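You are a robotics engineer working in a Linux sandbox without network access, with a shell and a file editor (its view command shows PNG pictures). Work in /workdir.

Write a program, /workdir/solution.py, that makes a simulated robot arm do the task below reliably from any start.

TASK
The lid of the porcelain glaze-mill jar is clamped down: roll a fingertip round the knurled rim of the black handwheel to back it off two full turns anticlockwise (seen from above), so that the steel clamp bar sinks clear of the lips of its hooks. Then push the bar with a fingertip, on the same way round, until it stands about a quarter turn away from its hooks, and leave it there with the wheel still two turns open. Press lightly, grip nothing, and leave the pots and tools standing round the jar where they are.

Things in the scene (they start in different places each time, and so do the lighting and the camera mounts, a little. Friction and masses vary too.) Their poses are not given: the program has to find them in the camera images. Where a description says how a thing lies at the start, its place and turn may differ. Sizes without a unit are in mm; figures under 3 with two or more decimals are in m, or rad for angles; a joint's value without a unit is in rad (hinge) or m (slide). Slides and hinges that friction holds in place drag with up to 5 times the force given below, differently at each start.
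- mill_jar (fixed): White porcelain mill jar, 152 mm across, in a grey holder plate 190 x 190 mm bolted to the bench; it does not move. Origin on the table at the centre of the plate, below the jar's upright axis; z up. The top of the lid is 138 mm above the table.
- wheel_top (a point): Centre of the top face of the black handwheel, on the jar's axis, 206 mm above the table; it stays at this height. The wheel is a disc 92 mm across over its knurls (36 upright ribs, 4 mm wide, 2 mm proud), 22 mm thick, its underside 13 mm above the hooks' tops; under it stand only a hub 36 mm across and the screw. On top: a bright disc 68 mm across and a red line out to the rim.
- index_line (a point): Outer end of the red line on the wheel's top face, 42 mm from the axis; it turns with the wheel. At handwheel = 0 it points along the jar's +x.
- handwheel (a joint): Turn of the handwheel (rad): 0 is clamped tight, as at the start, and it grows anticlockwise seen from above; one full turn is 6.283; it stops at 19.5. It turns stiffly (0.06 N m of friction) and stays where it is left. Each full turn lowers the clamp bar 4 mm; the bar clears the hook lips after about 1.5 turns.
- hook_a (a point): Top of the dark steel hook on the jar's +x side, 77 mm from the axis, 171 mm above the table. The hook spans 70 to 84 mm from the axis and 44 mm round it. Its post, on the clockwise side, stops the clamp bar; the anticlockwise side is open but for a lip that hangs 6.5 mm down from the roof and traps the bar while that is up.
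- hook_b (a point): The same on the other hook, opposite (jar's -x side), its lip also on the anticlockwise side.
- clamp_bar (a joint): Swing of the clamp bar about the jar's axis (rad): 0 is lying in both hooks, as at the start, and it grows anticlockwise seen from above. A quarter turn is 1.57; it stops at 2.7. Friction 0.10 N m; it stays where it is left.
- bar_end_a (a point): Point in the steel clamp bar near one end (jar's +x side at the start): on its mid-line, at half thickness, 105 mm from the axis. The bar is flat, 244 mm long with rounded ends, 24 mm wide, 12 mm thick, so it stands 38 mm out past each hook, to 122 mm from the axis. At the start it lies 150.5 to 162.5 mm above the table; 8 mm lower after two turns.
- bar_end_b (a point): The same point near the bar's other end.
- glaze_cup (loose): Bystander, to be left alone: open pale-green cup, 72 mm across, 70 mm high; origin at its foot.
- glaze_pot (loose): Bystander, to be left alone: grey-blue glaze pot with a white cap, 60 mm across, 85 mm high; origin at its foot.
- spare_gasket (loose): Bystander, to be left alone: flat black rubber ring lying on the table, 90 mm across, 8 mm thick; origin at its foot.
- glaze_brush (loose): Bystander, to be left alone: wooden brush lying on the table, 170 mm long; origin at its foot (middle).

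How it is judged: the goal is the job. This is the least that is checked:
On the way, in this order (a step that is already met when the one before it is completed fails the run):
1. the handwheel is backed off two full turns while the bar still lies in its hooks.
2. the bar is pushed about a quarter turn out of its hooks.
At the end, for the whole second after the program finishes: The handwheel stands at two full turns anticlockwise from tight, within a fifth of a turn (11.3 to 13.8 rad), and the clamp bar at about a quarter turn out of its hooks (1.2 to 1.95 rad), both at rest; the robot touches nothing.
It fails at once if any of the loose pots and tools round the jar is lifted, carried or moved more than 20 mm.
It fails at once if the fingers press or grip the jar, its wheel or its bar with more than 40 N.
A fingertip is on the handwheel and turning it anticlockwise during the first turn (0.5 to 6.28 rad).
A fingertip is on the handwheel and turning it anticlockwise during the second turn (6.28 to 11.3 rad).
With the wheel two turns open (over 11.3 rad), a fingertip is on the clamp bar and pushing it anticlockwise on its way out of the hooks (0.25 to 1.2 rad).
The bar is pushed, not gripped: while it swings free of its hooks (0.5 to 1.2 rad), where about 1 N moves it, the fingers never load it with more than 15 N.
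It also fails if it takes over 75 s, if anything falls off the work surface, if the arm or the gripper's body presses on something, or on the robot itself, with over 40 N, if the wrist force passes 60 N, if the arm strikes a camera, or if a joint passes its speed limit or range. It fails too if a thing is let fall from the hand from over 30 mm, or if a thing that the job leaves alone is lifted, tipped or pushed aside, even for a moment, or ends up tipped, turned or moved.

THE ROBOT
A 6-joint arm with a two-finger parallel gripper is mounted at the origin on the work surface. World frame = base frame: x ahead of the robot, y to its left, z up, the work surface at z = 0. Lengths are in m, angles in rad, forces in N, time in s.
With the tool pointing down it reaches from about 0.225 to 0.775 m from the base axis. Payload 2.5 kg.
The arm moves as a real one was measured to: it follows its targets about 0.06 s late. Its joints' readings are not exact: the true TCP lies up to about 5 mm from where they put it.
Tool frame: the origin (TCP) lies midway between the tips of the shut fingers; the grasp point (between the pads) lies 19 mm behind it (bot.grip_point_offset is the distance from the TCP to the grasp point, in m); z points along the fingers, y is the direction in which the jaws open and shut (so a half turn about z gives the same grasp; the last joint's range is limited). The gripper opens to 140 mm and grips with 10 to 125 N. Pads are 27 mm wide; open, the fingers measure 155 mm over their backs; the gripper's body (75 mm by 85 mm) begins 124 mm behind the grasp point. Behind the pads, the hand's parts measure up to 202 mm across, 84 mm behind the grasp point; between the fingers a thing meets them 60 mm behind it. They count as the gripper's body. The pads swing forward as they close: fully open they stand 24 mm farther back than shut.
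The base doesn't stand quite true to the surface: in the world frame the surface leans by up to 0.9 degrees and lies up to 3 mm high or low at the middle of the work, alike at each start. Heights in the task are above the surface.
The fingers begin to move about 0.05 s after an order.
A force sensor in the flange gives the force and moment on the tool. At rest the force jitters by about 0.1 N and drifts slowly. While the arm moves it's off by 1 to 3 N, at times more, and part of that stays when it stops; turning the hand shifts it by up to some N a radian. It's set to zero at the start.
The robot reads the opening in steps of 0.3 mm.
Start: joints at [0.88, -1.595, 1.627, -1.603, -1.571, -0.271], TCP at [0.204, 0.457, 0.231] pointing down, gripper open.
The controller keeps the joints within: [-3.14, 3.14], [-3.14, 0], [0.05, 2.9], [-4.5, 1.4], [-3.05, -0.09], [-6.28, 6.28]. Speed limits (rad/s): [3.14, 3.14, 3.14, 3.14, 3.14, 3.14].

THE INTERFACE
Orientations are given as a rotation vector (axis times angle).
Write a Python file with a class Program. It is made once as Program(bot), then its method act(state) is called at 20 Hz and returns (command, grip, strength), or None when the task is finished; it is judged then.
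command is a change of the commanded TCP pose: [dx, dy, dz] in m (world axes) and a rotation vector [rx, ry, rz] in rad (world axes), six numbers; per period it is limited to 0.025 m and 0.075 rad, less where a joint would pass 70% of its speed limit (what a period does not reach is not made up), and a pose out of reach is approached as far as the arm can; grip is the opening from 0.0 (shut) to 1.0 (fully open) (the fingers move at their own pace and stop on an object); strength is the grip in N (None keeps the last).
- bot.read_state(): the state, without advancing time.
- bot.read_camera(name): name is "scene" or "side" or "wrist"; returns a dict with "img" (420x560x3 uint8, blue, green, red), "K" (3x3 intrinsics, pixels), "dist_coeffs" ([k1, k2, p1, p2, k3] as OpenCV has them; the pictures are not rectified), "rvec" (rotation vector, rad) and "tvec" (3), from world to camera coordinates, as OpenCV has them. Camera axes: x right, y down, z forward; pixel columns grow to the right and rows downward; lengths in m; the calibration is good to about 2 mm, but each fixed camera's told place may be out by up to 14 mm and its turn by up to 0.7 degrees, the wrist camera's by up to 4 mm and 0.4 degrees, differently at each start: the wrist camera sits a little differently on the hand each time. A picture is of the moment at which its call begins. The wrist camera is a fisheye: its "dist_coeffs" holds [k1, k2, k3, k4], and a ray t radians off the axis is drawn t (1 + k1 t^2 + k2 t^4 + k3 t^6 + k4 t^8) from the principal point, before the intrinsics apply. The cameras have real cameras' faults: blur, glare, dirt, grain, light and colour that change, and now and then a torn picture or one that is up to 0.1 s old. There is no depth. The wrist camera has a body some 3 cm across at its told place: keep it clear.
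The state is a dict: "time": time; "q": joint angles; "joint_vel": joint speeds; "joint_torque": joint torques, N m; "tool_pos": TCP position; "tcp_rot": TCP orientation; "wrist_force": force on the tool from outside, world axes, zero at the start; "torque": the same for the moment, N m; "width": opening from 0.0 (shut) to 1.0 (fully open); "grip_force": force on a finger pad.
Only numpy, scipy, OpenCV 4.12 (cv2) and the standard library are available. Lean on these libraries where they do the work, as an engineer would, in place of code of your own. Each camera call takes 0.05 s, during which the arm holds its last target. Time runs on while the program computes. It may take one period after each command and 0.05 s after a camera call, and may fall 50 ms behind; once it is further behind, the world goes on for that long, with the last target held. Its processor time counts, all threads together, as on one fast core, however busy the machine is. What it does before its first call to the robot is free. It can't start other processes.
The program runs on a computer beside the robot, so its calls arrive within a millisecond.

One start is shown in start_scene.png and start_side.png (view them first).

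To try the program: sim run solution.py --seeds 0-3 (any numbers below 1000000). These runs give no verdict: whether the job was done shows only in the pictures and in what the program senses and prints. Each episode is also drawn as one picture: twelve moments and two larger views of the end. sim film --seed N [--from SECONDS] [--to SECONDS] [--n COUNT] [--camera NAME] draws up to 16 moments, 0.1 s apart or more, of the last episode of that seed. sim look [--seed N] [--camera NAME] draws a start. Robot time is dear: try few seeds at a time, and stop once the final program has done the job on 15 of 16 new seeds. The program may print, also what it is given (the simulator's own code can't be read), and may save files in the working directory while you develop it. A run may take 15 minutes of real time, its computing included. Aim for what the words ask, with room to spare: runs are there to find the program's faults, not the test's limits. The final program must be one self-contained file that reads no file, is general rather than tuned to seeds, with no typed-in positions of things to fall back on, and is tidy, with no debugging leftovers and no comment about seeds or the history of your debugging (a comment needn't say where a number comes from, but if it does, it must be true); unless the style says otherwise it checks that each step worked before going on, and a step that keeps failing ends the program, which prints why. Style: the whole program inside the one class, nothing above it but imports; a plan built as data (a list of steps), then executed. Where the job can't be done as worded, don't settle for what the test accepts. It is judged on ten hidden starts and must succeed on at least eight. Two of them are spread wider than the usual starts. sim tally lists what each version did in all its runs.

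View /workdir/start_scene.png

View /workdir/start_side.png

```bash
cd /workdir; ls -la; sim --help; sim run --help; sim look --help; sim film --help; nproc; python3 -V
```

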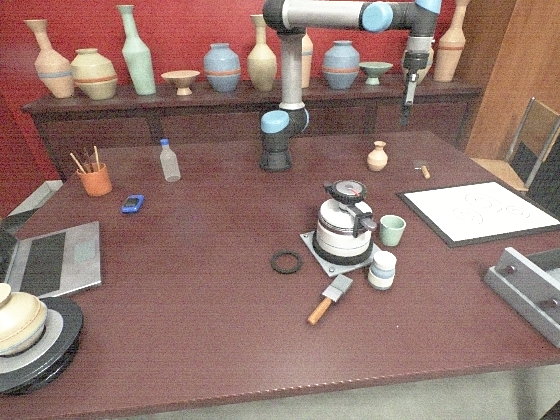

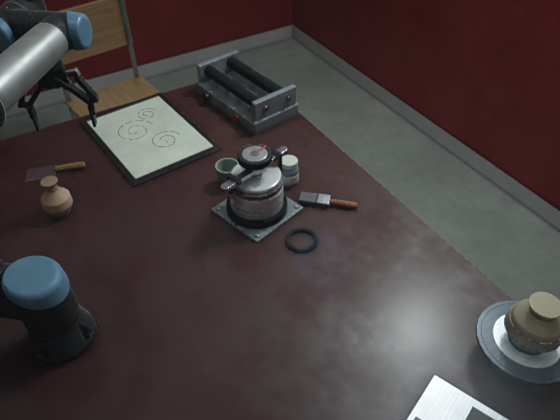

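```text
total 752
drwxr-xr-x  3 agent agent   4096 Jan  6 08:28 .
drwxr-xr-x 23 root  root    4096 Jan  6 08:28 ..
drwxr-xr-x  2 agent agent   4096 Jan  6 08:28 pics
-rw-r--r--  1 agent agent 504649 Jan  1  1970 start_scene.png
-rw-r--r--  1 agent agent 246596 Jan  1  1970 start_side.png
usage: sim [-h] {run,look,film,tally} ...

positional arguments:
  {run,look,film,tally}

options:
  -h, --help            show this help message and exit
usage: sim run [-h] [--seeds SEEDS] [--film] program

positional arguments:
  program

options:
  -h, --help     show this help message and exit
  --seeds SEEDS
  --film
usage: sim look [-h] [--seed SEED] [--camera CAMERA]

options:
  -h, --help       show this help message and exit
  --seed SEED
  --camera CAMERA
usage: sim film [-h] [--seed SEED] [--from START] [--to STOP] [--n N]
                [--camera CAMERA]

options:
  -h, --help       show this help message and exit
  --seed SEED
  --from START
  --to STOP
  --n N
  --camera CAMERA
4
Python 3.13.15
```

```bash
cd /workdir; for s in 0 1 2 3; do for c in scene side wrist; do sim look --seed $s --camera $c; done; done; ls pics; sim tally
```

```text
picture: /workdir/pics/look_1.png
picture: /workdir/pics/look_2.png
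picture: /workdir/pics/look_3.png
picture: /workdir/pics/look_4.png
picture: /workdir/pics/look_5.png
picture: /workdir/pics/look_6.png
picture: /workdir/pics/look_7.png
picture: /workdir/pics/look_8.png
picture: /workdir/pics/look_9.png
picture: /workdir/pics/look_10.png
picture: /workdir/pics/look_11.png
picture: /workdir/pics/look_12.png
look_1.png
look_10.png
look_11.png
look_12.png
look_2.png
look_3.png
look_4.png
look_5.png
look_6.png
look_7.png
look_8.png
look_9.png
no runs yet
```

```bash
cd /workdir; python3 -c "
import cv2,numpy as np
im=[cv2.imread(f'pics/look_{i}.png') for i in range(1,13)]
print(im[0].shape)
cv2.imwrite('m.png',np.vstack([np.hstack(im[i*3:i*3+3]) for i in range(4)]))"
```

View /workdir/m.png

```text
(420, 560, 3)
```

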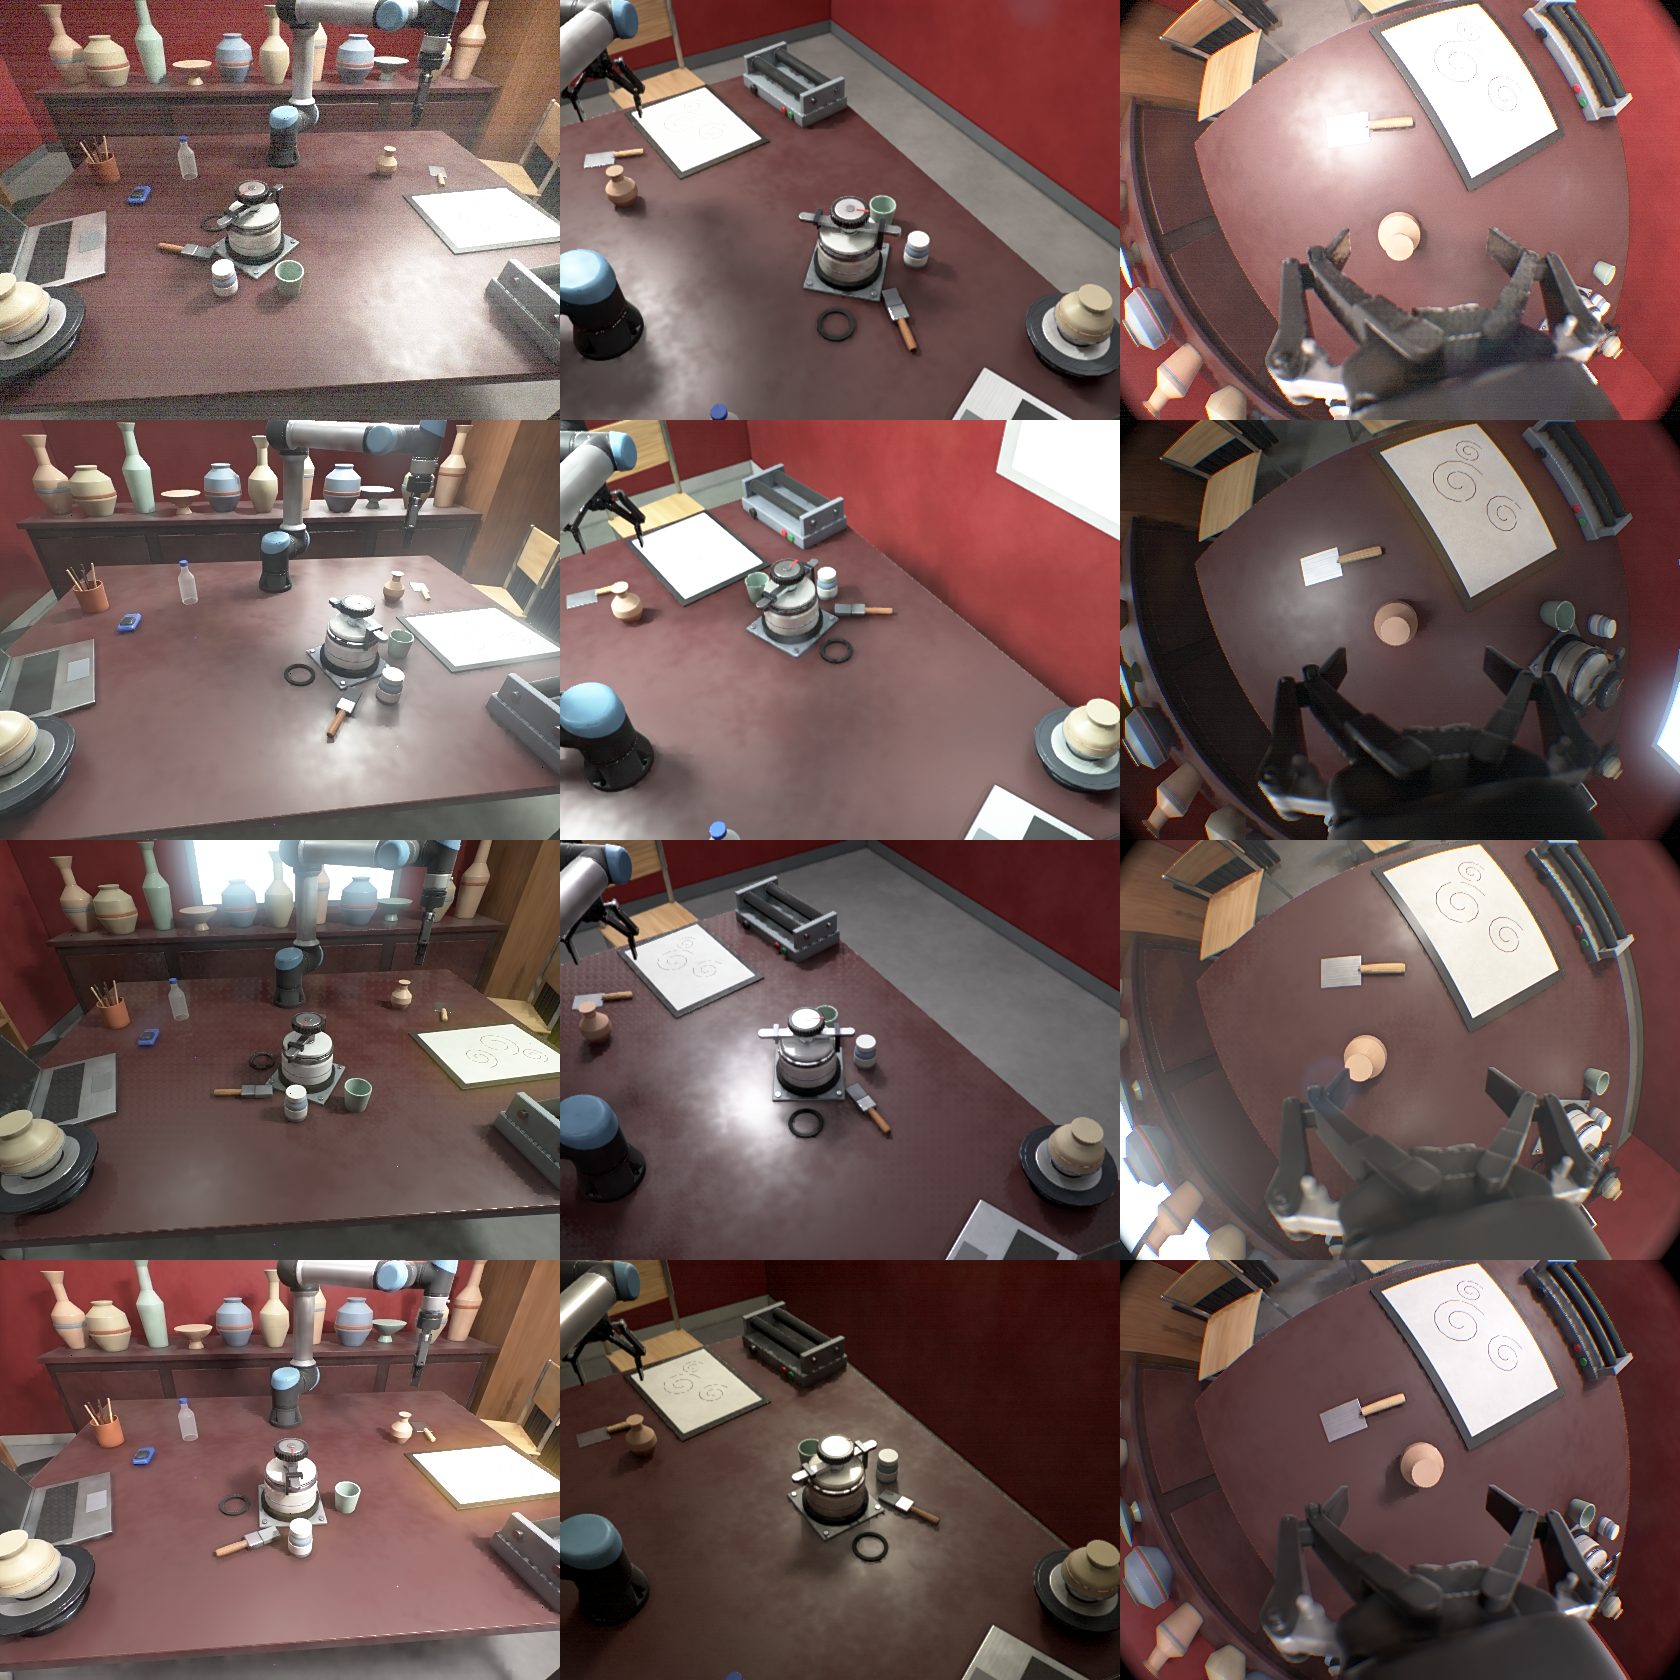

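```bash
cd /workdir; mkdir -p data; cat > ex1.py <<'E'
import numpy as np, cv2, pickle, time, os
from scipy.spatial.transform import Rotation as Rot
class Program:
    def __init__(s,bot):
        s.bot=bot; s.g=s.main(); s.log=[]
    def act(s,st):
        s.st=st
        return next(s.g,None)
    def go(s,p,R):
        while True:
            d=np.array(p)-s.p; w=(R*s.R.inv()).as_rotvec()
            n=max(np.linalg.norm(d)/0.015,np.linalg.norm(w)/0.06)
            if n<1e-6: break
            f=min(1,1/n); s.p=s.p+d*f; s.R=Rot.from_rotvec(w*f)*s.R
            yield np.r_[d*f,w*f],0.0,40
        for i in range(8): yield np.zeros(6),0.0,40
    def snap(s,names):
        for n in names:
            c=s.bot.read_camera(n); s.log.append((n,c,s.bot.read_state()))
        print({k:np.round(v,4).tolist() for k,v in s.st.items()})
    def main(s):
        s.p=np.array(s.st['tool_pos']); s.R=Rot.from_rotvec(s.st['tcp_rot'])
        s.snap(['scene','side','wrist'])
        c=s.log[-1][1]; Rc=Rot.from_rotvec(np.ravel(c['rvec'])); C=-Rc.inv().apply(np.ravel(c['tvec']))
        print('R',s.R.as_matrix().round(3),'cam in tool',s.R.inv().apply(C-s.p),(s.R.inv()*Rc.inv()).as_matrix().round(3),c['K'],c['dist_coeffs'])
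        R=Rot.from_rotvec([0,0,-1.15])*s.R
        yield from s.go([0.25,0.4,0.33],s.R)
        yield from s.go([0.42,0.0,0.36],R); s.snap(['wrist','scene','side'])
        yield from s.go([0.42,0.0,0.27],R); s.snap(['wrist'])
        pickle.dump(s.log,open(f'data/ex1_{len(os.listdir("data"))}.pk','wb'))
E
sim run ex1.py --seeds 0-1
```

```text
seed 0: ran (5.1 s)
  peaks (forces smoothed over 0.04 s; joint_speed as a share of its limit): {'wrist_N': 4.51, 'joint_speed': 0.3}
  printed:
    {'time': 0.0, 'q': [0.8797, -1.5945, 1.6272, -1.6035, -1.5708, -0.2713], 'joint_vel': [0.0018, -0.0011, -0.0048, -0.0006, -0.0042, 0.0002], 'joint_torque': [-0.1358, -22.6644, -23.6853, -2.6775, -0.0108, 0.019], 'tool_pos': [0.2038, 0.4566, 0.2312], 'tcp_rot': [2.6355, 1.7098, -0.0], 'wrist_force': [0.0, 0.0, 0.0], 'torque': [-0.0001, -0.0008, 0.0005], 'grip_force': 0.0, 'width': 1.0001}
    R [[ 0.408  0.913 -0.   ]
     [ 0.913 -0.408 -0.   ]
     [-0.     0.    -1.   ]] cam in tool [ 0.07079264 -0.01886611 -0.22489604] [[-0.    -0.977 -0.212]
     [ 1.    -0.    -0.   ]
     [ 0.    -0.212  0.977]] [[216.153   0.    279.101]
     [  0.    216.237 211.187]
     [  0.      0.      1.   ]] [-0.02242  0.00425 -0.00316  0.00027]
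    {'time': 2.9, 'q': [-0.3247, -1.7466, 1.429, -1.2532, -1.5708, -0.3257], 'joint_vel': [-0.0036, -0.0025, -0.0036, -0.0021, -0.0024, -0.002], 'joint_torque': [-0.241, -14.332, -22.6612, -2.5957, -0.0175, -0.0078], 'tool_pos': [0.42, -0.0, 0.36], 'tcp_rot': [3.1416, 0.0015, -0.0], 'wrist_force': [5.6338, -4.9836, -0.4333], 'torque': [-0.1719, -0.1736, -0.065], 'grip_force': 0.0, 'width': 0.0}
    {'time': 3.75, 'q': [-0.3247, -1.7897, 1.6977, -1.4788, -1.5708, -0.3257], 'joint_vel': [-0.0021, 0.0003, -0.001, 0.0038, 0.0001, 0.0008], 'joint_torque': [-0.224, -13.4692, -23.6673, -2.6526, -0.0537, -0.0027], 'tool_pos': [0.42, -0.0, 0.27], 'tcp_rot': [3.1416, 0.0015, -0.0], 'wrist_force': [4.5401, -4.4273, -0.728], 'torque': [-0.1705, -0.1402, -0.0529], 'grip_force': 0.0, 'width': 0.0}
seed 1: ran (5.1 s)
  peaks (forces smoothed over 0.04 s; joint_speed as a share of its limit): {'wrist_N': 4.51, 'joint_speed': 0.3}
  printed:
    {'time': 0.0, 'q': [0.8797, -1.5945, 1.6272, -1.6035, -1.5708, -0.2713], 'joint_vel': [-0.0007, 0.0007, -0.0042, 0.0008, 0.0029, 0.0034], 'joint_torque': [-0.1255, -22.7268, -23.6618, -2.6705, 0.0418, 0.0443], 'tool_pos': [0.2038, 0.4566, 0.2312], 'tcp_rot': [2.6356, 1.7098, 0.0], 'wrist_force': [0.0, 0.0, 0.0], 'torque': [0.0092, 0.0062, 0.0035], 'grip_force': 0.0, 'width': 1.0001}
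    R [[ 0.408  0.913  0.   ]
     [ 0.913 -0.408  0.   ]
     [ 0.     0.    -1.   ]] cam in tool [ 0.07079039 -0.0188642  -0.22488574] [[-0.    -0.977 -0.212]
     [ 1.    -0.    -0.   ]
     [ 0.    -0.212  0.977]] [[216.153   0.    279.101]
     [  0.    216.237 211.187]
     [  0.      0.      1.   ]] [-0.02242  0.00425 -0.00316  0.00027]
    {'time': 2.9, 'q': [-0.3247, -1.7466, 1.429, -1.2532, -1.5708, -0.3257], 'joint_vel': [-0.0, 0.0014, 0.0012, -0.0006, -0.0002, -0.0003], 'joint_torque': [-0.1607, -14.4724, -22.6355, -2.6231, 0.0348, 0.0317], 'tool_pos': [0.42, -0.0, 0.36], 'tcp_rot': [3.1416, 0.0015, 0.0], 'wrist_force': [-5.0024, 0.6726, -0.6802], 'torque': [-0.0067, 0.0539, -0.0087], 'grip_force': 0.0, 'width': 0.0}
    {'time': 3.75, 'q': [-0.3247, -1.7897, 1.6977, -1.4788, -1.5708, -0.3257], 'joint_vel': [0.0002, 0.0017, -0.0048, -0.0001, -0.0002, 0.0023], 'joint_torque': [-0.1709, -13.4918, -23.5239, -2.6385, 0.0421, -0.0095], 'tool_pos': [0.42, -0.0, 0.27], 'tcp_rot': [3.1416, 0.0016, 0.0], 'wrist_force': [-3.6923, 0.8611, -0.6371], 'torque': [-0.006, 0.0507, -0.0004], 'grip_force': 0.0, 'width': 0.0}
seed 0 drawn, picture: /workdir/pics/film_2_0.png
seed 1 drawn, picture: /workdir/pics/film_2_1.png
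2 run
```

```bash
cd /workdir; python3 -c "
import cv2,numpy as np,pickle
rows=[]
for i in range(2):
    L=pickle.load(open(f'data/ex1_{i}.pk','rb'))
    rows.append(np.hstack([cv2.resize(L[k][1]['img'],None,fx=1.6,fy=1.6,interpolation=cv2.INTER_CUBIC) for k in (3,6)]))
    for k in (0,1): print(L[k][0],{a:np.round(b,3).tolist() for a,b in L[k][1].items() if a!='img'})
cv2.imwrite('m.png',np.vstack(rows))"
```

View /workdir/m.png

View /workdir/pics/film_2_0.png

```text
scene {'K': [[305.083, 0.0, 279.792], [0.0, 305.083, 209.792], [0.0, 0.0, 1.0]], 'dist_coeffs': [0.0, 0.0, 0.0, 0.0, 0.0], 'rvec': [1.676, 1.584, -0.806], 'tvec': [0.01, -0.205, 1.395]}
side {'K': [[535.267, 0.0, 276.618], [0.0, 535.022, 212.918], [0.0, 0.0, 1.0]], 'dist_coeffs': [0.0, 0.0, 0.0, 0.0, 0.0], 'rvec': [2.265, -0.649, 0.262], 'tvec': [-0.512, 0.272, 1.232]}
scene {'K': [[305.083, 0.0, 279.792], [0.0, 305.083, 209.792], [0.0, 0.0, 1.0]], 'dist_coeffs': [0.0, 0.0, 0.0, 0.0, 0.0], 'rvec': [1.679, 1.529, -0.806], 'tvec': [-0.02, -0.207, 1.382]}
side {'K': [[535.267, 0.0, 276.618], [0.0, 535.022, 212.918], [0.0, 0.0, 1.0]], 'dist_coeffs': [0.0, 0.0, 0.0, 0.0, 0.0], 'rvec': [2.263, -0.694, 0.249], 'tvec': [-0.502, 0.293, 1.235]}
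```

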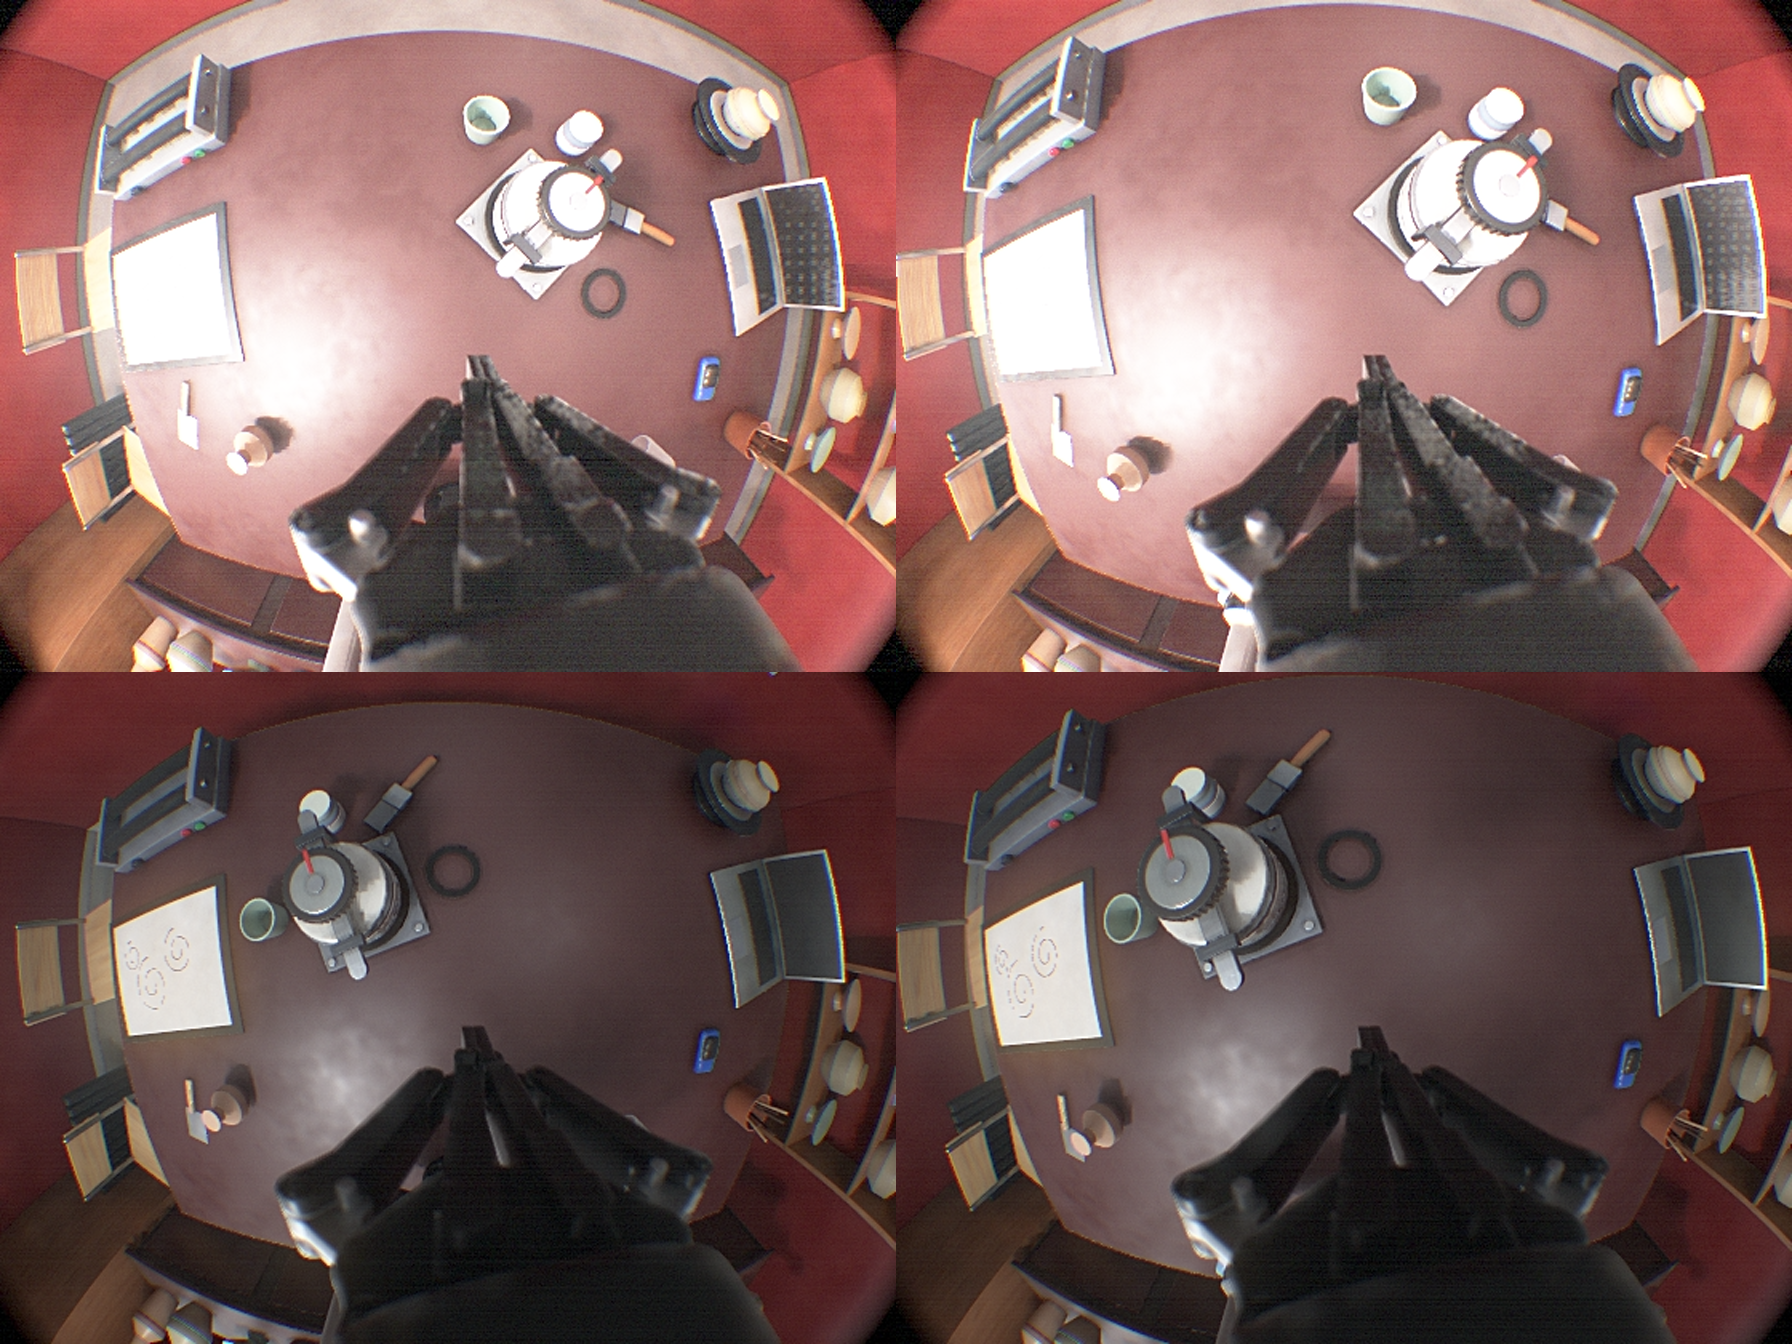

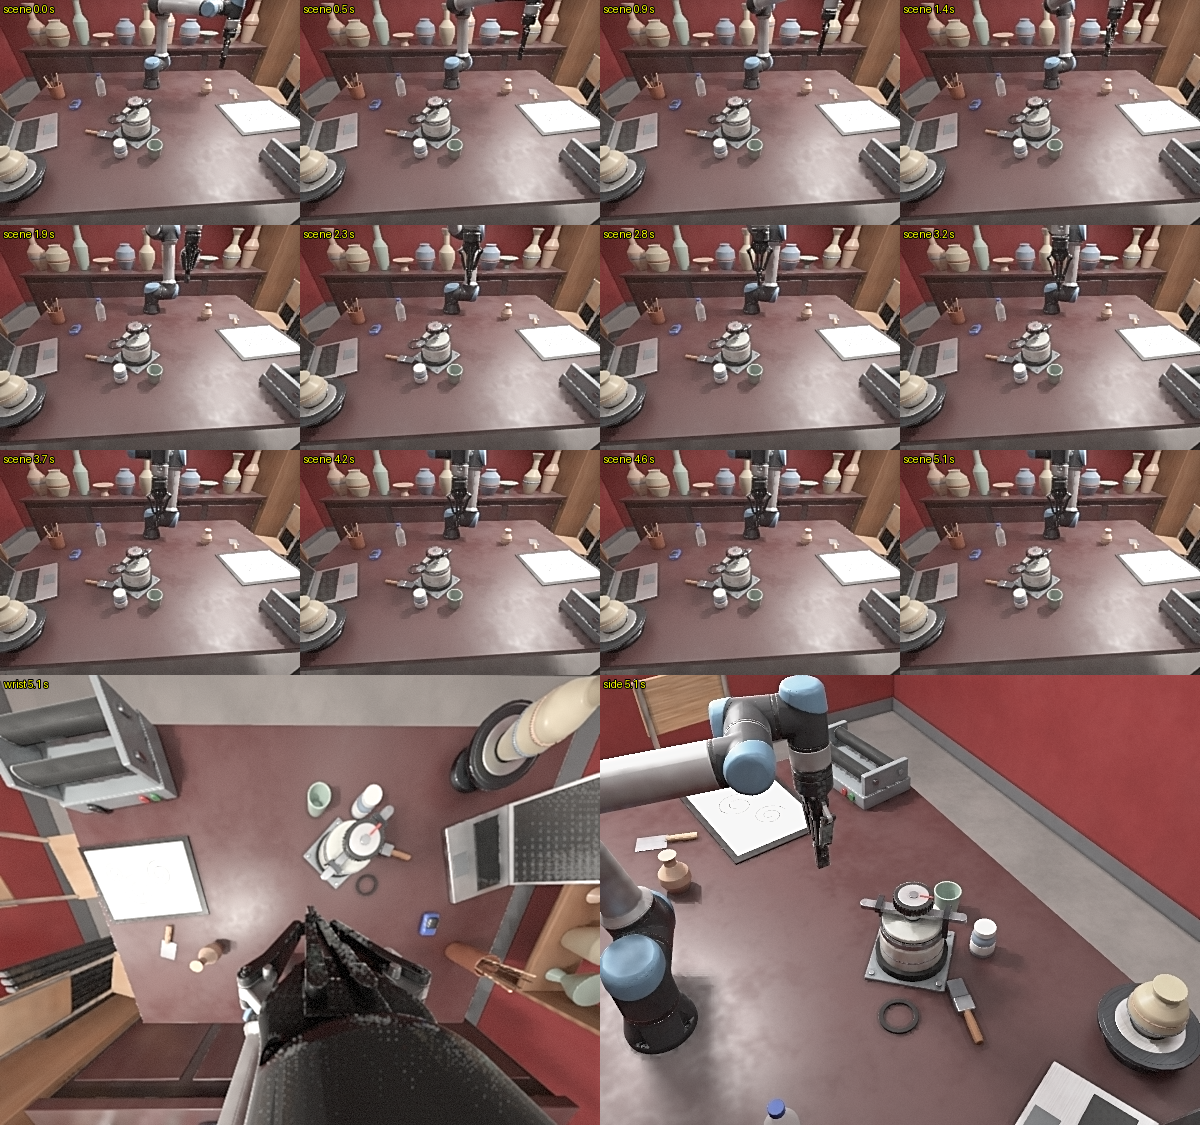

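```bash
cd /workdir; cat > vis.py <<'E'
import cv2
import numpy as np
from scipy.ndimage import gaussian_filter1d, maximum_filter
from scipy.optimize import least_squares
from scipy.spatial.transform import Rotation as Rot


class Vis:
    WHEEL_TOP = 0.206
    DISC_R = 0.034

    @staticmethod
    def unit(angle):
        return np.stack([np.cos(angle), np.sin(angle)], axis=-1)

    @staticmethod
    def sample(cam, xy, z):
        """Colours that the wrist picture shows at a 2-D array of points on the level plane z."""
        pts = np.dstack([xy, np.full(xy.shape[:2], z)]).reshape(-1, 1, 3)
        px, _ = cv2.fisheye.projectPoints(
            pts, *(np.asarray(cam[k], float) for k in ("rvec", "tvec", "K", "dist_coeffs")))
        px = px.reshape(xy.shape).astype(np.float32)
        return cv2.remap(cam["img"], px, None, cv2.INTER_LINEAR).astype(np.float32)

    def polar(self, cam, centre, z, angles, radii):
        return self.sample(cam, centre + self.unit(angles)[:, None] * radii[None, :, None], z)

    def fit_disc(self, cam, centre, z):
        angles = np.radians(np.arange(0, 360, 5))
        radii = np.arange(0.022, 0.046, 0.0005)
        for _ in range(2):
            grey = self.polar(cam, centre, z, angles, radii).mean(axis=2)
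            slope = gaussian_filter1d(grey, 2, axis=1, order=1, mode="nearest")
            edge = centre + self.unit(angles) * radii[slope.argmin(axis=1), None]
            fit = least_squares(lambda c: np.hypot(*(edge - c[:2]).T) - c[2],
                                [*centre, self.DISC_R], loss="cauchy", f_scale=0.0007)
            centre = fit.x[:2]
        return centre, fit.x[2], np.mean(abs(fit.fun) < 0.0015)

    def red_line(self, cam, centre, z):
        angles = np.radians(np.arange(0, 360, 2))
        img = self.polar(cam, centre, z, angles, np.arange(0.017, 0.040, 0.0015))
        red = (img[..., 2] - img[..., :2].mean(axis=2)) / (img[..., 2] + 30)
        red -= np.median(red, axis=0)
        score = gaussian_filter1d(np.percentile(red, 35, axis=1), 1.5, mode="wrap")
        ridge = score - np.maximum(np.roll(score, 10), np.roll(score, -10))
        return angles[score.argmax()], ridge[score.argmax()]

    def candidates(self, cam):
        step = 0.003
        xy = np.dstack(np.meshgrid(np.arange(0.2, 0.85, step), np.arange(-0.42, 0.42, step)))
        grey = self.sample(cam, xy, self.WHEEL_TOP).mean(axis=2)
        r = np.hypot(*np.mgrid[-15:16, -15:16]) * step
        match = cv2.matchTemplate(grey, (r < self.DISC_R).astype(np.float32), cv2.TM_CCOEFF_NORMED,
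                                  mask=((r < 0.044) & (r>0.014)).astype(np.float32))
        match = np.nan_to_num(match, posinf=0, neginf=0)
        peaks = np.argwhere(match == maximum_filter(match, 15))
        peaks = sorted(peaks, key=lambda p: -match[tuple(p)])[:5]
        return [(xy[i + 15, j + 15], match[i,j]) for i, j in peaks]
E
cat > t.py <<'E'
from vis import *
import pickle,time
v=Vis()
for i in range(2):
    L=pickle.load(open(f'data/ex1_{i}.pk','rb'))
    for k in (3,6):
        cam=L[k][1]; t=time.time(); C=v.candidates(cam); print(i,k,time.time()-t)
        for c,m in C:
            t=time.time();c2,r,q=v.fit_disc(cam,c,.206); print('  ',c.round(3),round(m,2),c2.round(4),round(r,4),round(q,2),np.round(v.red_line(cam,c2,.206),3),round(time.time()-t,3))
E
python3 t.py
```

```text
0 3 0.02643895149230957
   [ 0.569 -0.129] 0.9 [ 0.5697 -0.1306] 0.0351 0.99 [5.515 0.228] 0.01
   [ 0.668 -0.018] 0.63 [ 0.6668 -0.0181] 0.0344 0.35 [1.571 0.021] 0.006
   [ 0.662 -0.135] 0.57 [ 0.6645 -0.1265] 0.0344 0.33 [0.663 0.002] 0.009
   [0.338 0.324] 0.48 [0.3363 0.3294] 0.0391 0.31 [1.745e+00 1.000e-03] 0.006
   [0.353 0.21 ] 0.48 [0.3549 0.2089] 0.0401 0.39 [3.665 0.005] 0.006
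0 6 0.024283885955810547
   [ 0.569 -0.132] 0.9 [ 0.5704 -0.1309] 0.0351 0.99 [5.515 0.279] 0.006
   [ 0.572 -0.348] 0.63 [ 0.5724 -0.3481] 0.0343 0.44 [4.992 0.012] 0.005
   [0.392 0.177] 0.58 [0.3949 0.1725] 0.0351 0.35 [3.77e+00 3.00e-03] 0.006
   [ 0.656 -0.012] 0.57 [ 0.6535 -0.011 ] 0.0351 0.32 [1.641 0.004] 0.009
   [ 0.65  -0.123] 0.52 [ 0.6544 -0.1169] 0.0342 0.21 [6.178 0.007] 0.011
1 3 0.01648569107055664
   [0.557 0.168] 0.87 [0.5566 0.1697] 0.0345 0.99 [0.384 0.428] 0.005
   [0.308 0.15 ] 0.66 [0.3045 0.1526] 0.0356 0.25 [1.466e+00 1.000e-03] 0.005
   [ 0.503 -0.093] 0.53 [ 0.4997 -0.0924] 0.0356 0.22 [0.244 0.005] 0.005
   [0.518 0.246] 0.51 [0.5218 0.2516] 0.0267 1.0 [1.606 0.013] 0.005
   [0.644 0.174] 0.5 [0.643  0.1697] 0.0281 0.42 [1.466 0.007] 0.007
1 6 0.014307022094726562
   [0.557 0.171] 0.89 [0.5572 0.1708] 0.0347 1.0 [0.384 0.449] 0.004
   [ 0.497 -0.063] 0.56 [ 0.5012 -0.0653] 0.0355 0.22 [5.864e+00 4.000e-03] 0.01
   [0.341 0.135] 0.51 [0.3384 0.124 ] 0.0357 0.25 [0.244 0.004] 0.015
   [ 0.434 -0.321] 0.5 [ 0.4274 -0.3241] 0.0328 0.29 [3.944 0.011] 0.008
   [ 0.359 -0.333] 0.47 [ 0.3589 -0.338 ] 0.0293 0.43 [4.852 0.04 ] 0.006
```

```bash
cd /workdir; cat vis.py > ex2.py; cat >> ex2.py <<'E'
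import pickle,os
class Program(Vis):
    def __init__(s,bot):
        s.bot=bot; s.g=s.main(); s.log=[]; s.tr=[]; s.tag=''
    def act(s,st):
        s.st=st
        if hasattr(s,'p'): s.tr.append((s.tag,s.p.copy(),st))
        return next(s.g,None)
    def mv(s,d,w=np.zeros(3)):
        s.p=s.p+d; s.R=Rot.from_rotvec(w)*s.R
        return np.r_[d,w],0.0,60
    def go(s,p,R,v=0.015,wait=6):
        while True:
            d=np.array(p)-s.p; w=(R*s.R.inv()).as_rotvec()
            n=max(np.linalg.norm(d)/v,np.linalg.norm(w)/0.06)
            if n<1e-6: break
            f=min(1,1/n)
            yield s.mv(d*f,w*f)
        for i in range(wait): yield s.mv(np.zeros(3))
    def snap(s):
        c=s.bot.read_camera('wrist'); s.log.append(('wrist',c,s.bot.read_state())); return c
    def probe(s,d,tag,lim):
        d=np.array(d,float); f0=np.array(s.st['wrist_force']); s.tag=tag; p0=s.p.copy()
        for i in range(90):
            f=-(np.array(s.st['wrist_force'])-f0)@d
            if f>lim: break
            yield s.mv(d*(0.0005 if f<2.5 else 0.0001))
        for i in range(6): yield s.mv(np.zeros(3))
        s.snap()
        s.tag=''
        yield from s.go(p0,s.R,0.003,0)
    def main(s):
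        s.p=np.array(s.st['tool_pos']); s.R=Rot.from_rotvec(s.st['tcp_rot'])
        R=Rot.from_rotvec([np.pi,0,0])
        yield from s.go([0.25,0.4,0.3],s.R,wait=0)
        yield from s.go([0.42,0.0,0.33],R); cam=s.snap()
        c=s.candidates(cam)[0][0]
        yield from s.go([c[0]-0.07,c[1],0.25],R); cam=s.snap()
        c,r,q=s.fit_disc(cam,c,.206); print(c,r,q,s.red_line(cam,c,.206))
        yield from s.go([c[0]-0.03,c[1],0.22],R,0.005)
        yield from s.probe([0,0,-1],'z',8)
        for k,(u,h) in enumerate([((-1,0),.0135),((0,-1),.0075),((1,0),.0135),((0,1),.0075)]):
            xy=c+np.array(u)*(0.046+h+0.012)
            yield from s.go([*xy,0.222],R,0.008,0)
            yield from s.go([*xy,0.19],R,0.005)
            yield from s.probe([-u[0],-u[1],0],f'p{k}',14)
            yield from s.go([*xy,0.222],R,0.005,0)
        s.tag='air'
        for a in np.arange(np.pi/2,np.pi/2+4,0.03):
            yield from s.go([*(c+0.0655*s.unit(a)),0.222],R,0.005,0)
        pickle.dump((s.log,s.tr,c),open(f'data/ex2.pk','wb'))
E
sim run ex2.py --seeds 2
python3 -c "import matplotlib; print(matplotlib.__version__)"
cat > t.py <<'E'
import pickle,numpy as np
L,tr,c=pickle.load(open('data/ex2.pk','rb'))
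np.set_printoptions(suppress=True,linewidth=200)
for tag in ['z','p0','p1','p2','p3','air']:
    print(tag)
    T=[x for x in tr if x[0]==tag]
    for t,p,st in (T[::2] if tag!='air' else T[::6]):
        print(round(st['time'],2),((p-[*c,0])*1e3).round(2),((np.array(st['tool_pos'])-[*c,0])*1e3).round(2),np.round(st['wrist_force'],1),round(st['width'],3),round(st['grip_force'],1))
E
python3 t.py
```

```text
seed 2: ran (30.1 s)
  peaks (forces smoothed over 0.04 s; joint_speed as a share of its limit): {'wrist_N': 17.2, 'joint_speed': 0.25}
  printed:
    [0.54156484 0.00799075] 0.03456141664727548 0.9861111111111112 (np.float64(5.724679946541401), np.float32(0.38463104))
seed 2 drawn, picture: /workdir/pics/film_3_2.png
1 run
z
3.75 [-30.    0.  219.5] [-29.98  -0.01 219.92] [-1.9 -1.8  1.4] 0.0 0.0
3.85 [-30.    0.  218.5] [-29.98  -0.   219.08] [-1.7 -1.3  1.7] 0.0 0.0
3.95 [-30.    0.  217.5] [-30.    -0.   218.06] [-1.4 -1.2  1.2] 0.0 0.0
4.05 [-30.    0.  216.5] [-30.     0.   217.06] [-0.5 -2.2  0.4] 0.0 0.0
4.15 [-30.    0.  215.5] [-30.     0.   216.06] [-1.5 -1.7  0.8] 0.0 0.0
4.25 [-30.    0.  214.5] [-30.     0.   215.06] [-1.3 -1.3  0.7] 0.0 0.0
4.35 [-30.    0.  213.5] [-30.    -0.   214.06] [-0.8 -1.2  0.6] 0.0 0.0
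4.45 [-30.    0.  212.5] [-30.     0.   213.06] [-0.3 -0.4  1.1] 0.0 0.0
4.55 [-30.    0.  211.5] [-30.    -0.   212.06] [-0.8 -0.7  1.2] 0.0 0.0
4.65 [-30.    0.  210.5] [-30.    -0.01 211.06] [-0.6 -1.4  0.9] 0.0 0.0
4.75 [-30.    0.  209.5] [-29.99  -0.   210.06] [-0.8 -1.   0.5] 0.0 0.0
4.85 [-30.    0.  208.5] [-29.99  -0.02 209.07] [-2.2 -0.8  7.4] 0.0 4.1
4.95 [-30.    0.  208.4] [-29.96  -0.03 209.02] [-4.8 -0.4 10.7] 0.0 5.2
5.05 [-30.    0.  208.4] [-29.96  -0.03 209.02] [-4.6 -0.7 10.2] 0.0 4.8
5.15 [-30.    0.  208.4] [-29.96  -0.03 209.02] [-4.5 -0.7 10. ] 0.0 4.8
p0
6.45 [-71.   0. 190.] [-71.42   0.03 190.  ] [-1.2 -1.9  0.3] 0.0 0.0
6.55 [-70.   0. 190.] [-70.57   0.02 190.  ] [-1.1 -1.9 -0.2] 0.0 0.0
6.65 [-69.   0. 190.] [-69.56   0.   189.99] [-1.8 -1.5 -0.5] 0.0 0.0
6.75 [-68.   0. 190.] [-68.56  -0.   190.  ] [-0.7 -1.1 -0.4] 0.0 0.0
6.85 [-67.   0. 190.] [-67.55  -0.   190.01] [-0.8 -1.6  0.3] 0.0 0.0
6.95 [-66.   0. 190.] [-66.55   0.   190.  ] [-1.4 -1.  -0.2] 0.0 0.0
7.05 [-65.   0. 190.] [-65.56  -0.01 190.  ] [-1.8 -1.4  0.3] 0.0 0.0
7.15 [-64.   0. 190.] [-64.56  -0.   190.  ] [-1.6 -0.9  0.6] 0.0 0.0
7.25 [-63.   0. 190.] [-63.56  -0.01 190.  ] [-3.  -1.2  0.1] 0.0 0.0
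7.35 [-62.   0. 190.] [-62.56  -0.01 189.99] [-2.7 -0.5 -0.1] 0.0 0.0
7.45 [-61.   0. 190.] [-61.56   0.   190.  ] [-2.  -0.9 -0.3] 0.0 0.0
7.55 [-60.   0. 190.] [-60.56  -0.01 189.99] [-2.3 -1.4  0.1] 0.0 0.0
7.65 [-59.   0. 190.] [-59.55  -0.   190.01] [-2.4 -1.6 -0.3] 0.0 0.0
7.75 [-58.   0. 190.] [-58.56   0.   190.  ] [-1.9 -1.4 -1. ] 0.0 0.0
7.85 [-57.   0. 190.] [-57.56  -0.   190.  ] [-2.3 -1.3 -0.6] 0.0 0.0
7.95 [-56.   0. 190.] [-56.67  -0.   189.97] [-6.  -1.5  2.3] 0.0 2.0
8.05 [-55.8   0.  190. ] [-56.54   0.01 189.96] [-10.   -1.5   5.3] 0.0 4.2
8.15 [-55.6   0.  190. ] [-56.49   0.01 189.96] [-11.3  -1.4   6. ] -0.0 5.0
8.25 [-55.4   0.  190. ] [-56.44   0.02 189.95] [-13.6  -1.3   7. ] -0.0 5.8
8.35 [-55.2   0.  190. ] [-56.39   0.01 189.94] [-15.   -1.3   8.2] -0.0 6.7
8.45 [-55.1   0.  190. ] [-56.34   0.02 189.93] [-16.3  -1.4   8.7] -0.0 7.4
8.55 [-55.1   0.  190. ] [-56.34   0.03 189.93] [-16.3  -1.4   8.5] -0.0 7.4
8.65 [-55.1   0.  190. ] [-56.35   0.03 189.94] [-16.1  -1.4   8.5] -0.0 7.4
p1
10.75 [  0. -65. 190.] [  0.01 -65.37 189.99] [-1.4 -1.6 -0.6] 0.0 0.0
10.85 [  0. -64. 190.] [  0.   -64.57 189.99] [-1.8 -2.4 -0.2] -0.0 0.0
10.95 [  0. -63. 190.] [  0.   -63.57 190.  ] [-1.2 -2.3 -0.4] -0.0 0.0
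11.05 [  0. -62. 190.] [  0.   -62.56 190.  ] [-1.3 -2.  -0.1] 0.0 0.0
11.15 [  0. -61. 190.] [  0.01 -61.56 190.01] [-1.4 -1.4 -0.5] -0.0 0.0
11.25 [  0. -60. 190.] [ -0.   -60.57 189.99] [-2.1 -1.4  0.1] 0.0 0.0
11.35 [  0. -59. 190.] [  0.   -59.57 190.  ] [-1.6 -1.9  0.2] 0.0 0.0
11.45 [  0. -58. 190.] [  0.   -58.56 190.  ] [-2.  -2.1  0.2] -0.0 0.0
11.55 [  0. -57. 190.] [  0.   -57.57 189.99] [-1.7 -1.9  0.2] -0.0 0.0
11.65 [  0. -56. 190.] [ -0.01 -56.56 189.99] [-1.7 -2.  -0.2] -0.0 0.0
11.75 [  0. -55. 190.] [  0.   -55.56 190.  ] [-0.8 -1.7  0.2] -0.0 0.0
11.85 [  0. -54. 190.] [  0.   -54.56 189.99] [-0.6 -1.9  0.5] 0.0 0.0
11.95 [  0. -53. 190.] [ -0.   -53.56 190.  ] [-1.  -1.8  1.1] 0.0 0.0
12.05 [  0. -52. 190.] [  0.   -52.56 189.99] [-0.6 -2.   0.2] -0.0 0.0
12.15 [  0. -51. 190.] [  0.   -51.56 190.  ] [-1.  -1.  -0.3] -0.0 0.0
12.25 [  0. -50. 190.] [  0.   -50.61 190.  ] [-0.8 -3.4 -0.6] -0.0 1.0
12.35 [  0.  -49.4 190. ] [  0.   -50.33 190.02] [-0.3 -8.  -1.4] -0.0 3.1
12.45 [  0.  -49.2 190. ] [ -0.   -50.26 190.03] [-0.6 -8.8 -1.5] -0.0 3.5
12.55 [  0. -49. 190.] [ -0.   -50.21 190.03] [ -0.7 -10.   -1.7] -0.0 4.0
12.65 [  0.  -48.8 190. ] [ -0.   -50.15 190.03] [ -0.8 -10.8  -1.7] -0.0 4.4
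12.75 [  0.  -48.6 190. ] [ -0.   -50.08 190.04] [ -0.5 -11.6  -1.8] -0.0 4.9
12.85 [  0.  -48.4 190. ] [  0.   -50.01 190.05] [ -1.  -12.6  -1.6] -0.0 5.4
12.95 [  0.  -48.2 190. ] [  0.   -49.95 190.05] [ -0.5 -14.   -2. ] -0.0 5.9
13.05 [  0. -48. 190.] [ -0.   -49.89 190.05] [ -0.5 -14.3  -2.3] -0.0 6.3
13.15 [  0.  -47.8 190. ] [  0.   -49.83 190.06] [ -0.5 -15.6  -2.3] -0.0 6.8
13.25 [  0.  -47.8 190. ] [ -0.   -49.81 190.06] [ -1.1 -15.8  -2. ] -0.0 7.0
13.35 [  0.  -47.8 190. ] [ -0.   -49.81 190.06] [ -1.  -16.1  -2.6] -0.0 6.9
13.45 [  0.  -47.8 190. ] [  0.   -49.8  190.06] [ -1.1 -16.1  -2.4] -0.0 6.9
p2
15.5 [ 71.   0. 190.] [ 71.42  -0.02 189.99] [-1.  -0.6  0.4] 0.0 0.0
15.6 [ 70.   0. 190.] [ 70.57  -0.04 189.98] [-1.9 -1.   0.4] 0.0 0.0
15.7 [ 69.   0. 190.] [ 69.57  -0.   190.  ] [-1.1 -1.3  0.4] -0.0 0.0
15.8 [ 68.   0. 190.] [ 68.57  -0.   190.  ] [-1.5 -0.6  0.2] -0.0 0.0
15.9 [ 67.   0. 190.] [ 67.57   0.   190.  ] [-1.3 -0.   0.2] 0.0 0.0
16.0 [ 66.   0. 190.] [ 66.57  -0.   190.  ] [-1.8 -1.2  0.6] 0.0 0.0
16.1 [ 65.   0. 190.] [ 65.56   0.   189.99] [-1.8 -0.6  0.6] -0.0 0.0
16.2 [ 64.   0. 190.] [ 64.56  -0.01 190.  ] [-1.  -1.2  0.4] -0.0 0.0
16.3 [ 63.   0. 190.] [ 63.56  -0.   190.  ] [-0.5 -1.3  0.2] 0.0 0.0
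16.4 [ 62.   0. 190.] [ 62.56  -0.   190.  ] [-0.6 -1.4 -0.6] 0.0 0.0
16.5 [ 61.4   0.  190. ] [ 62.1   -0.   190.09] [ 6.4 -1.4 -3.7] -0.0 3.4
16.6 [ 61.2   0.  190. ] [ 62.05  -0.01 190.09] [ 7.3 -1.1 -3.8] -0.0 4.1
16.7 [ 61.   0. 190.] [ 62.    -0.02 190.1 ] [ 9.  -0.9 -4.3] -0.0 4.8
16.8 [ 60.8   0.  190. ] [ 61.95  -0.01 190.12] [10.3 -1.3 -5. ] -0.0 5.6
16.9 [ 60.6   0.  190. ] [ 61.9   -0.02 190.12] [11.8 -1.4 -5.5] -0.0 6.4
17.0 [ 60.4   0.  190. ] [ 61.86  -0.02 190.14] [13.6 -1.7 -6.7] -0.0 7.2
17.1 [ 60.4   0.  190. ] [ 61.84  -0.03 190.16] [14.  -1.3 -6.9] -0.0 7.4
17.2 [ 60.4   0.  190. ] [ 61.84  -0.03 190.15] [14.1 -1.4 -6.8] -0.0 7.4
17.3 [ 60.4   0.  190. ] [ 61.84  -0.02 190.15] [13.7 -1.3 -6.8] -0.0 7.4
p3
19.25 [  0.  65. 190.] [  0.01  65.36 189.99] [-2.1 -0.7  0. ] -0.0 0.0
19.35 [  0.  64. 190.] [  0.    64.56 189.99] [-1.6 -1.2 -0.1] 0.0 0.0
19.45 [  0.  63. 190.] [  0.01  63.57 190.  ] [-1.1 -0.7 -0.5] 0.0 0.0
19.55 [  0.  62. 190.] [  0.01  62.56 190.01] [-1.8 -1.  -0.6] -0.0 0.0
19.65 [  0.  61. 190.] [  0.01  61.55 190.  ] [-1.8 -0.9 -0.3] -0.0 0.0
19.75 [  0.  60. 190.] [  0.    60.55 190.  ] [-1.6 -1.2 -0.2] 0.0 0.0
19.85 [  0.  59. 190.] [ -0.    59.56 189.99] [-1.9 -1.5 -0.4] 0.0 0.0
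19.95 [  0.  58. 190.] [  0.    58.55 190.  ] [-0.8 -0.7 -0.9] 0.0 0.0
20.05 [  0.  57. 190.] [  0.01  57.56 190.  ] [-1.6 -1.2 -0.7] -0.0 0.0
20.15 [  0.  56. 190.] [  0.    56.57 190.  ] [-1.6 -1.3 -1. ] 0.0 0.0
20.25 [  0.  55. 190.] [  0.01  55.88 189.99] [-1.5  3.1 -0.5] -0.0 2.0
20.35 [  0.   54.8 190. ] [ -0.01  55.73 189.99] [-1.8  5.2 -0.5] -0.0 3.2
20.45 [  0.   54.6 190. ] [ -0.01  55.68 189.99] [-1.7  6.1 -0.5] -0.0 3.6
20.55 [  0.   54.4 190. ] [ -0.01  55.62 189.99] [-1.6  6.8 -0.7] -0.0 4.1
20.65 [  0.   54.2 190. ] [ -0.02  55.55 189.98] [-1.6  7.9 -0.6] -0.0 4.5
20.75 [  0.  54. 190.] [ -0.02  55.5  189.98] [-1.6  9.  -0.6] -0.0 5.0
20.85 [  0.   53.8 190. ] [ -0.02  55.43 189.98] [-1.5  9.7 -0.4] -0.0 5.5
20.95 [  0.   53.6 190. ] [ -0.02  55.37 189.98] [-1.3 10.7 -0.4] -0.0 6.0
21.05 [  0.   53.4 190. ] [ -0.03  55.31 189.98] [-1.3 12.3 -0.2] -0.0 6.4
21.15 [  0.   53.2 190. ] [ -0.03  55.24 189.98] [-1.4 12.8 -0.5] -0.0 6.9
21.25 [  0.   53.1 190. ] [ -0.04  55.18 189.97] [-1.3 13.7 -0.3] -0.0 7.3
21.35 [  0.   53.1 190. ] [ -0.03  55.19 189.97] [-1.3 13.8 -0.2] -0.0 7.3
21.45 [  0.   53.1 190. ] [ -0.02  55.2  189.98] [-1.5 13.5 -0.3] -0.0 7.3
air
22.2 [ -1.96  65.47 222.  ] [ -0.    65.41 221.66] [-1.1 -0.5  1.6] -0.0 0.0
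22.5 [-13.65  64.06 222.  ] [-11.49  64.48 221.99] [-1.9 -1.8 -0.9] -0.0 0.0
22.8 [-24.9   60.58 222.  ] [-22.85  61.38 222.  ] [-1.8 -1.4  0.3] -0.0 0.0
23.1 [-35.35  55.14 222.  ] [-33.46  56.3  222.  ] [-1.9 -1.3  0.1] -0.0 0.0
23.4 [-44.65  47.93 222.  ] [-43.    49.39 222.  ] [-1.7 -0.4  0.1] -0.0 0.0
23.7 [-52.51  39.16 222.  ] [-51.14  40.9  222.01] [-1.3 -1.1  0.7] -0.0 0.0
24.0 [-58.67  29.13 222.  ] [-57.64  31.08 222.01] [-1.5 -1.1 -0.5] -0.0 0.0
24.3 [-62.93  18.15 222.  ] [-62.27  20.26 222.01] [-1.8 -1.6 -0.2] -0.0 0.0
24.6 [-65.17   6.59 222.  ] [-64.9    8.79 222.  ] [-1.1 -1.   0.4] -0.0 0.0
24.9 [-65.29  -5.18 222.  ] [-65.41  -2.98 222.01] [-0.9 -0.9  0.2] -0.0 0.0
25.2 [-63.31 -16.79 222.  ] [-63.82 -14.65 222.  ] [-1.3 -0.5 -1.5] -0.0 0.0
25.5 [-59.28 -27.85 222.  ] [-60.17 -25.83 222.  ] [-2.9 -1.2  0.9] -0.0 0.0
25.8 [-53.34 -38.02 222.  ] [-54.57 -36.19 222.01] [-1.7 -0.8  0.1] -0.0 0.0
26.1 [-45.67 -46.95 222.  ] [-47.22 -45.37 221.98] [-1.5 -2.   0.3] -0.0 0.0
26.4 [-36.53 -54.37 222.  ] [-38.32 -53.11 222.01] [-2.3 -0.8 -0.4] -0.0 0.0
26.7 [-26.2  -60.03 222.  ] [-28.2  -59.11 222.01] [-2.1 -1.5 -0.6] -0.0 0.0
27.0 [-15.03 -63.75 222.  ] [-17.17 -63.19 222.  ] [-2.7 -0.7 -1.1] -0.0 0.0
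27.3 [ -3.38 -65.41 222.  ] [ -5.57 -65.26 222.  ] [-1.9 -1.2  0.2] -0.0 0.0
27.6 [  8.39 -64.96 222.  ] [  6.2  -65.21 221.99] [-2.4 -2.3 -0.3] -0.0 0.0
27.9 [ 19.88 -62.41 222.  ] [ 17.77 -63.04 222.  ] [-1.8 -1.5  0.3] -0.0 0.0
28.2 [ 30.73 -57.84 222.  ] [ 28.77 -58.84 221.99] [-1.9 -1.7  0.7] -0.0 0.0
28.5 [ 40.59 -51.41 222.  ] [ 38.84 -52.74 221.99] [-1.1 -1.5 -0.2] -0.0 0.0
28.8 [ 49.14 -43.31 222.  ] [ 47.65 -44.94 222.  ] [-0.8 -1.9  1. ] -0.0 0.0
Traceback (most recent call last):
  File "<string>", line 1, in <module>
    import matplotlib; print(matplotlib.__version__)
    ^^^^^^^^^^^^^^^^^
ModuleNotFoundError: No module named 'matplotlib'
```

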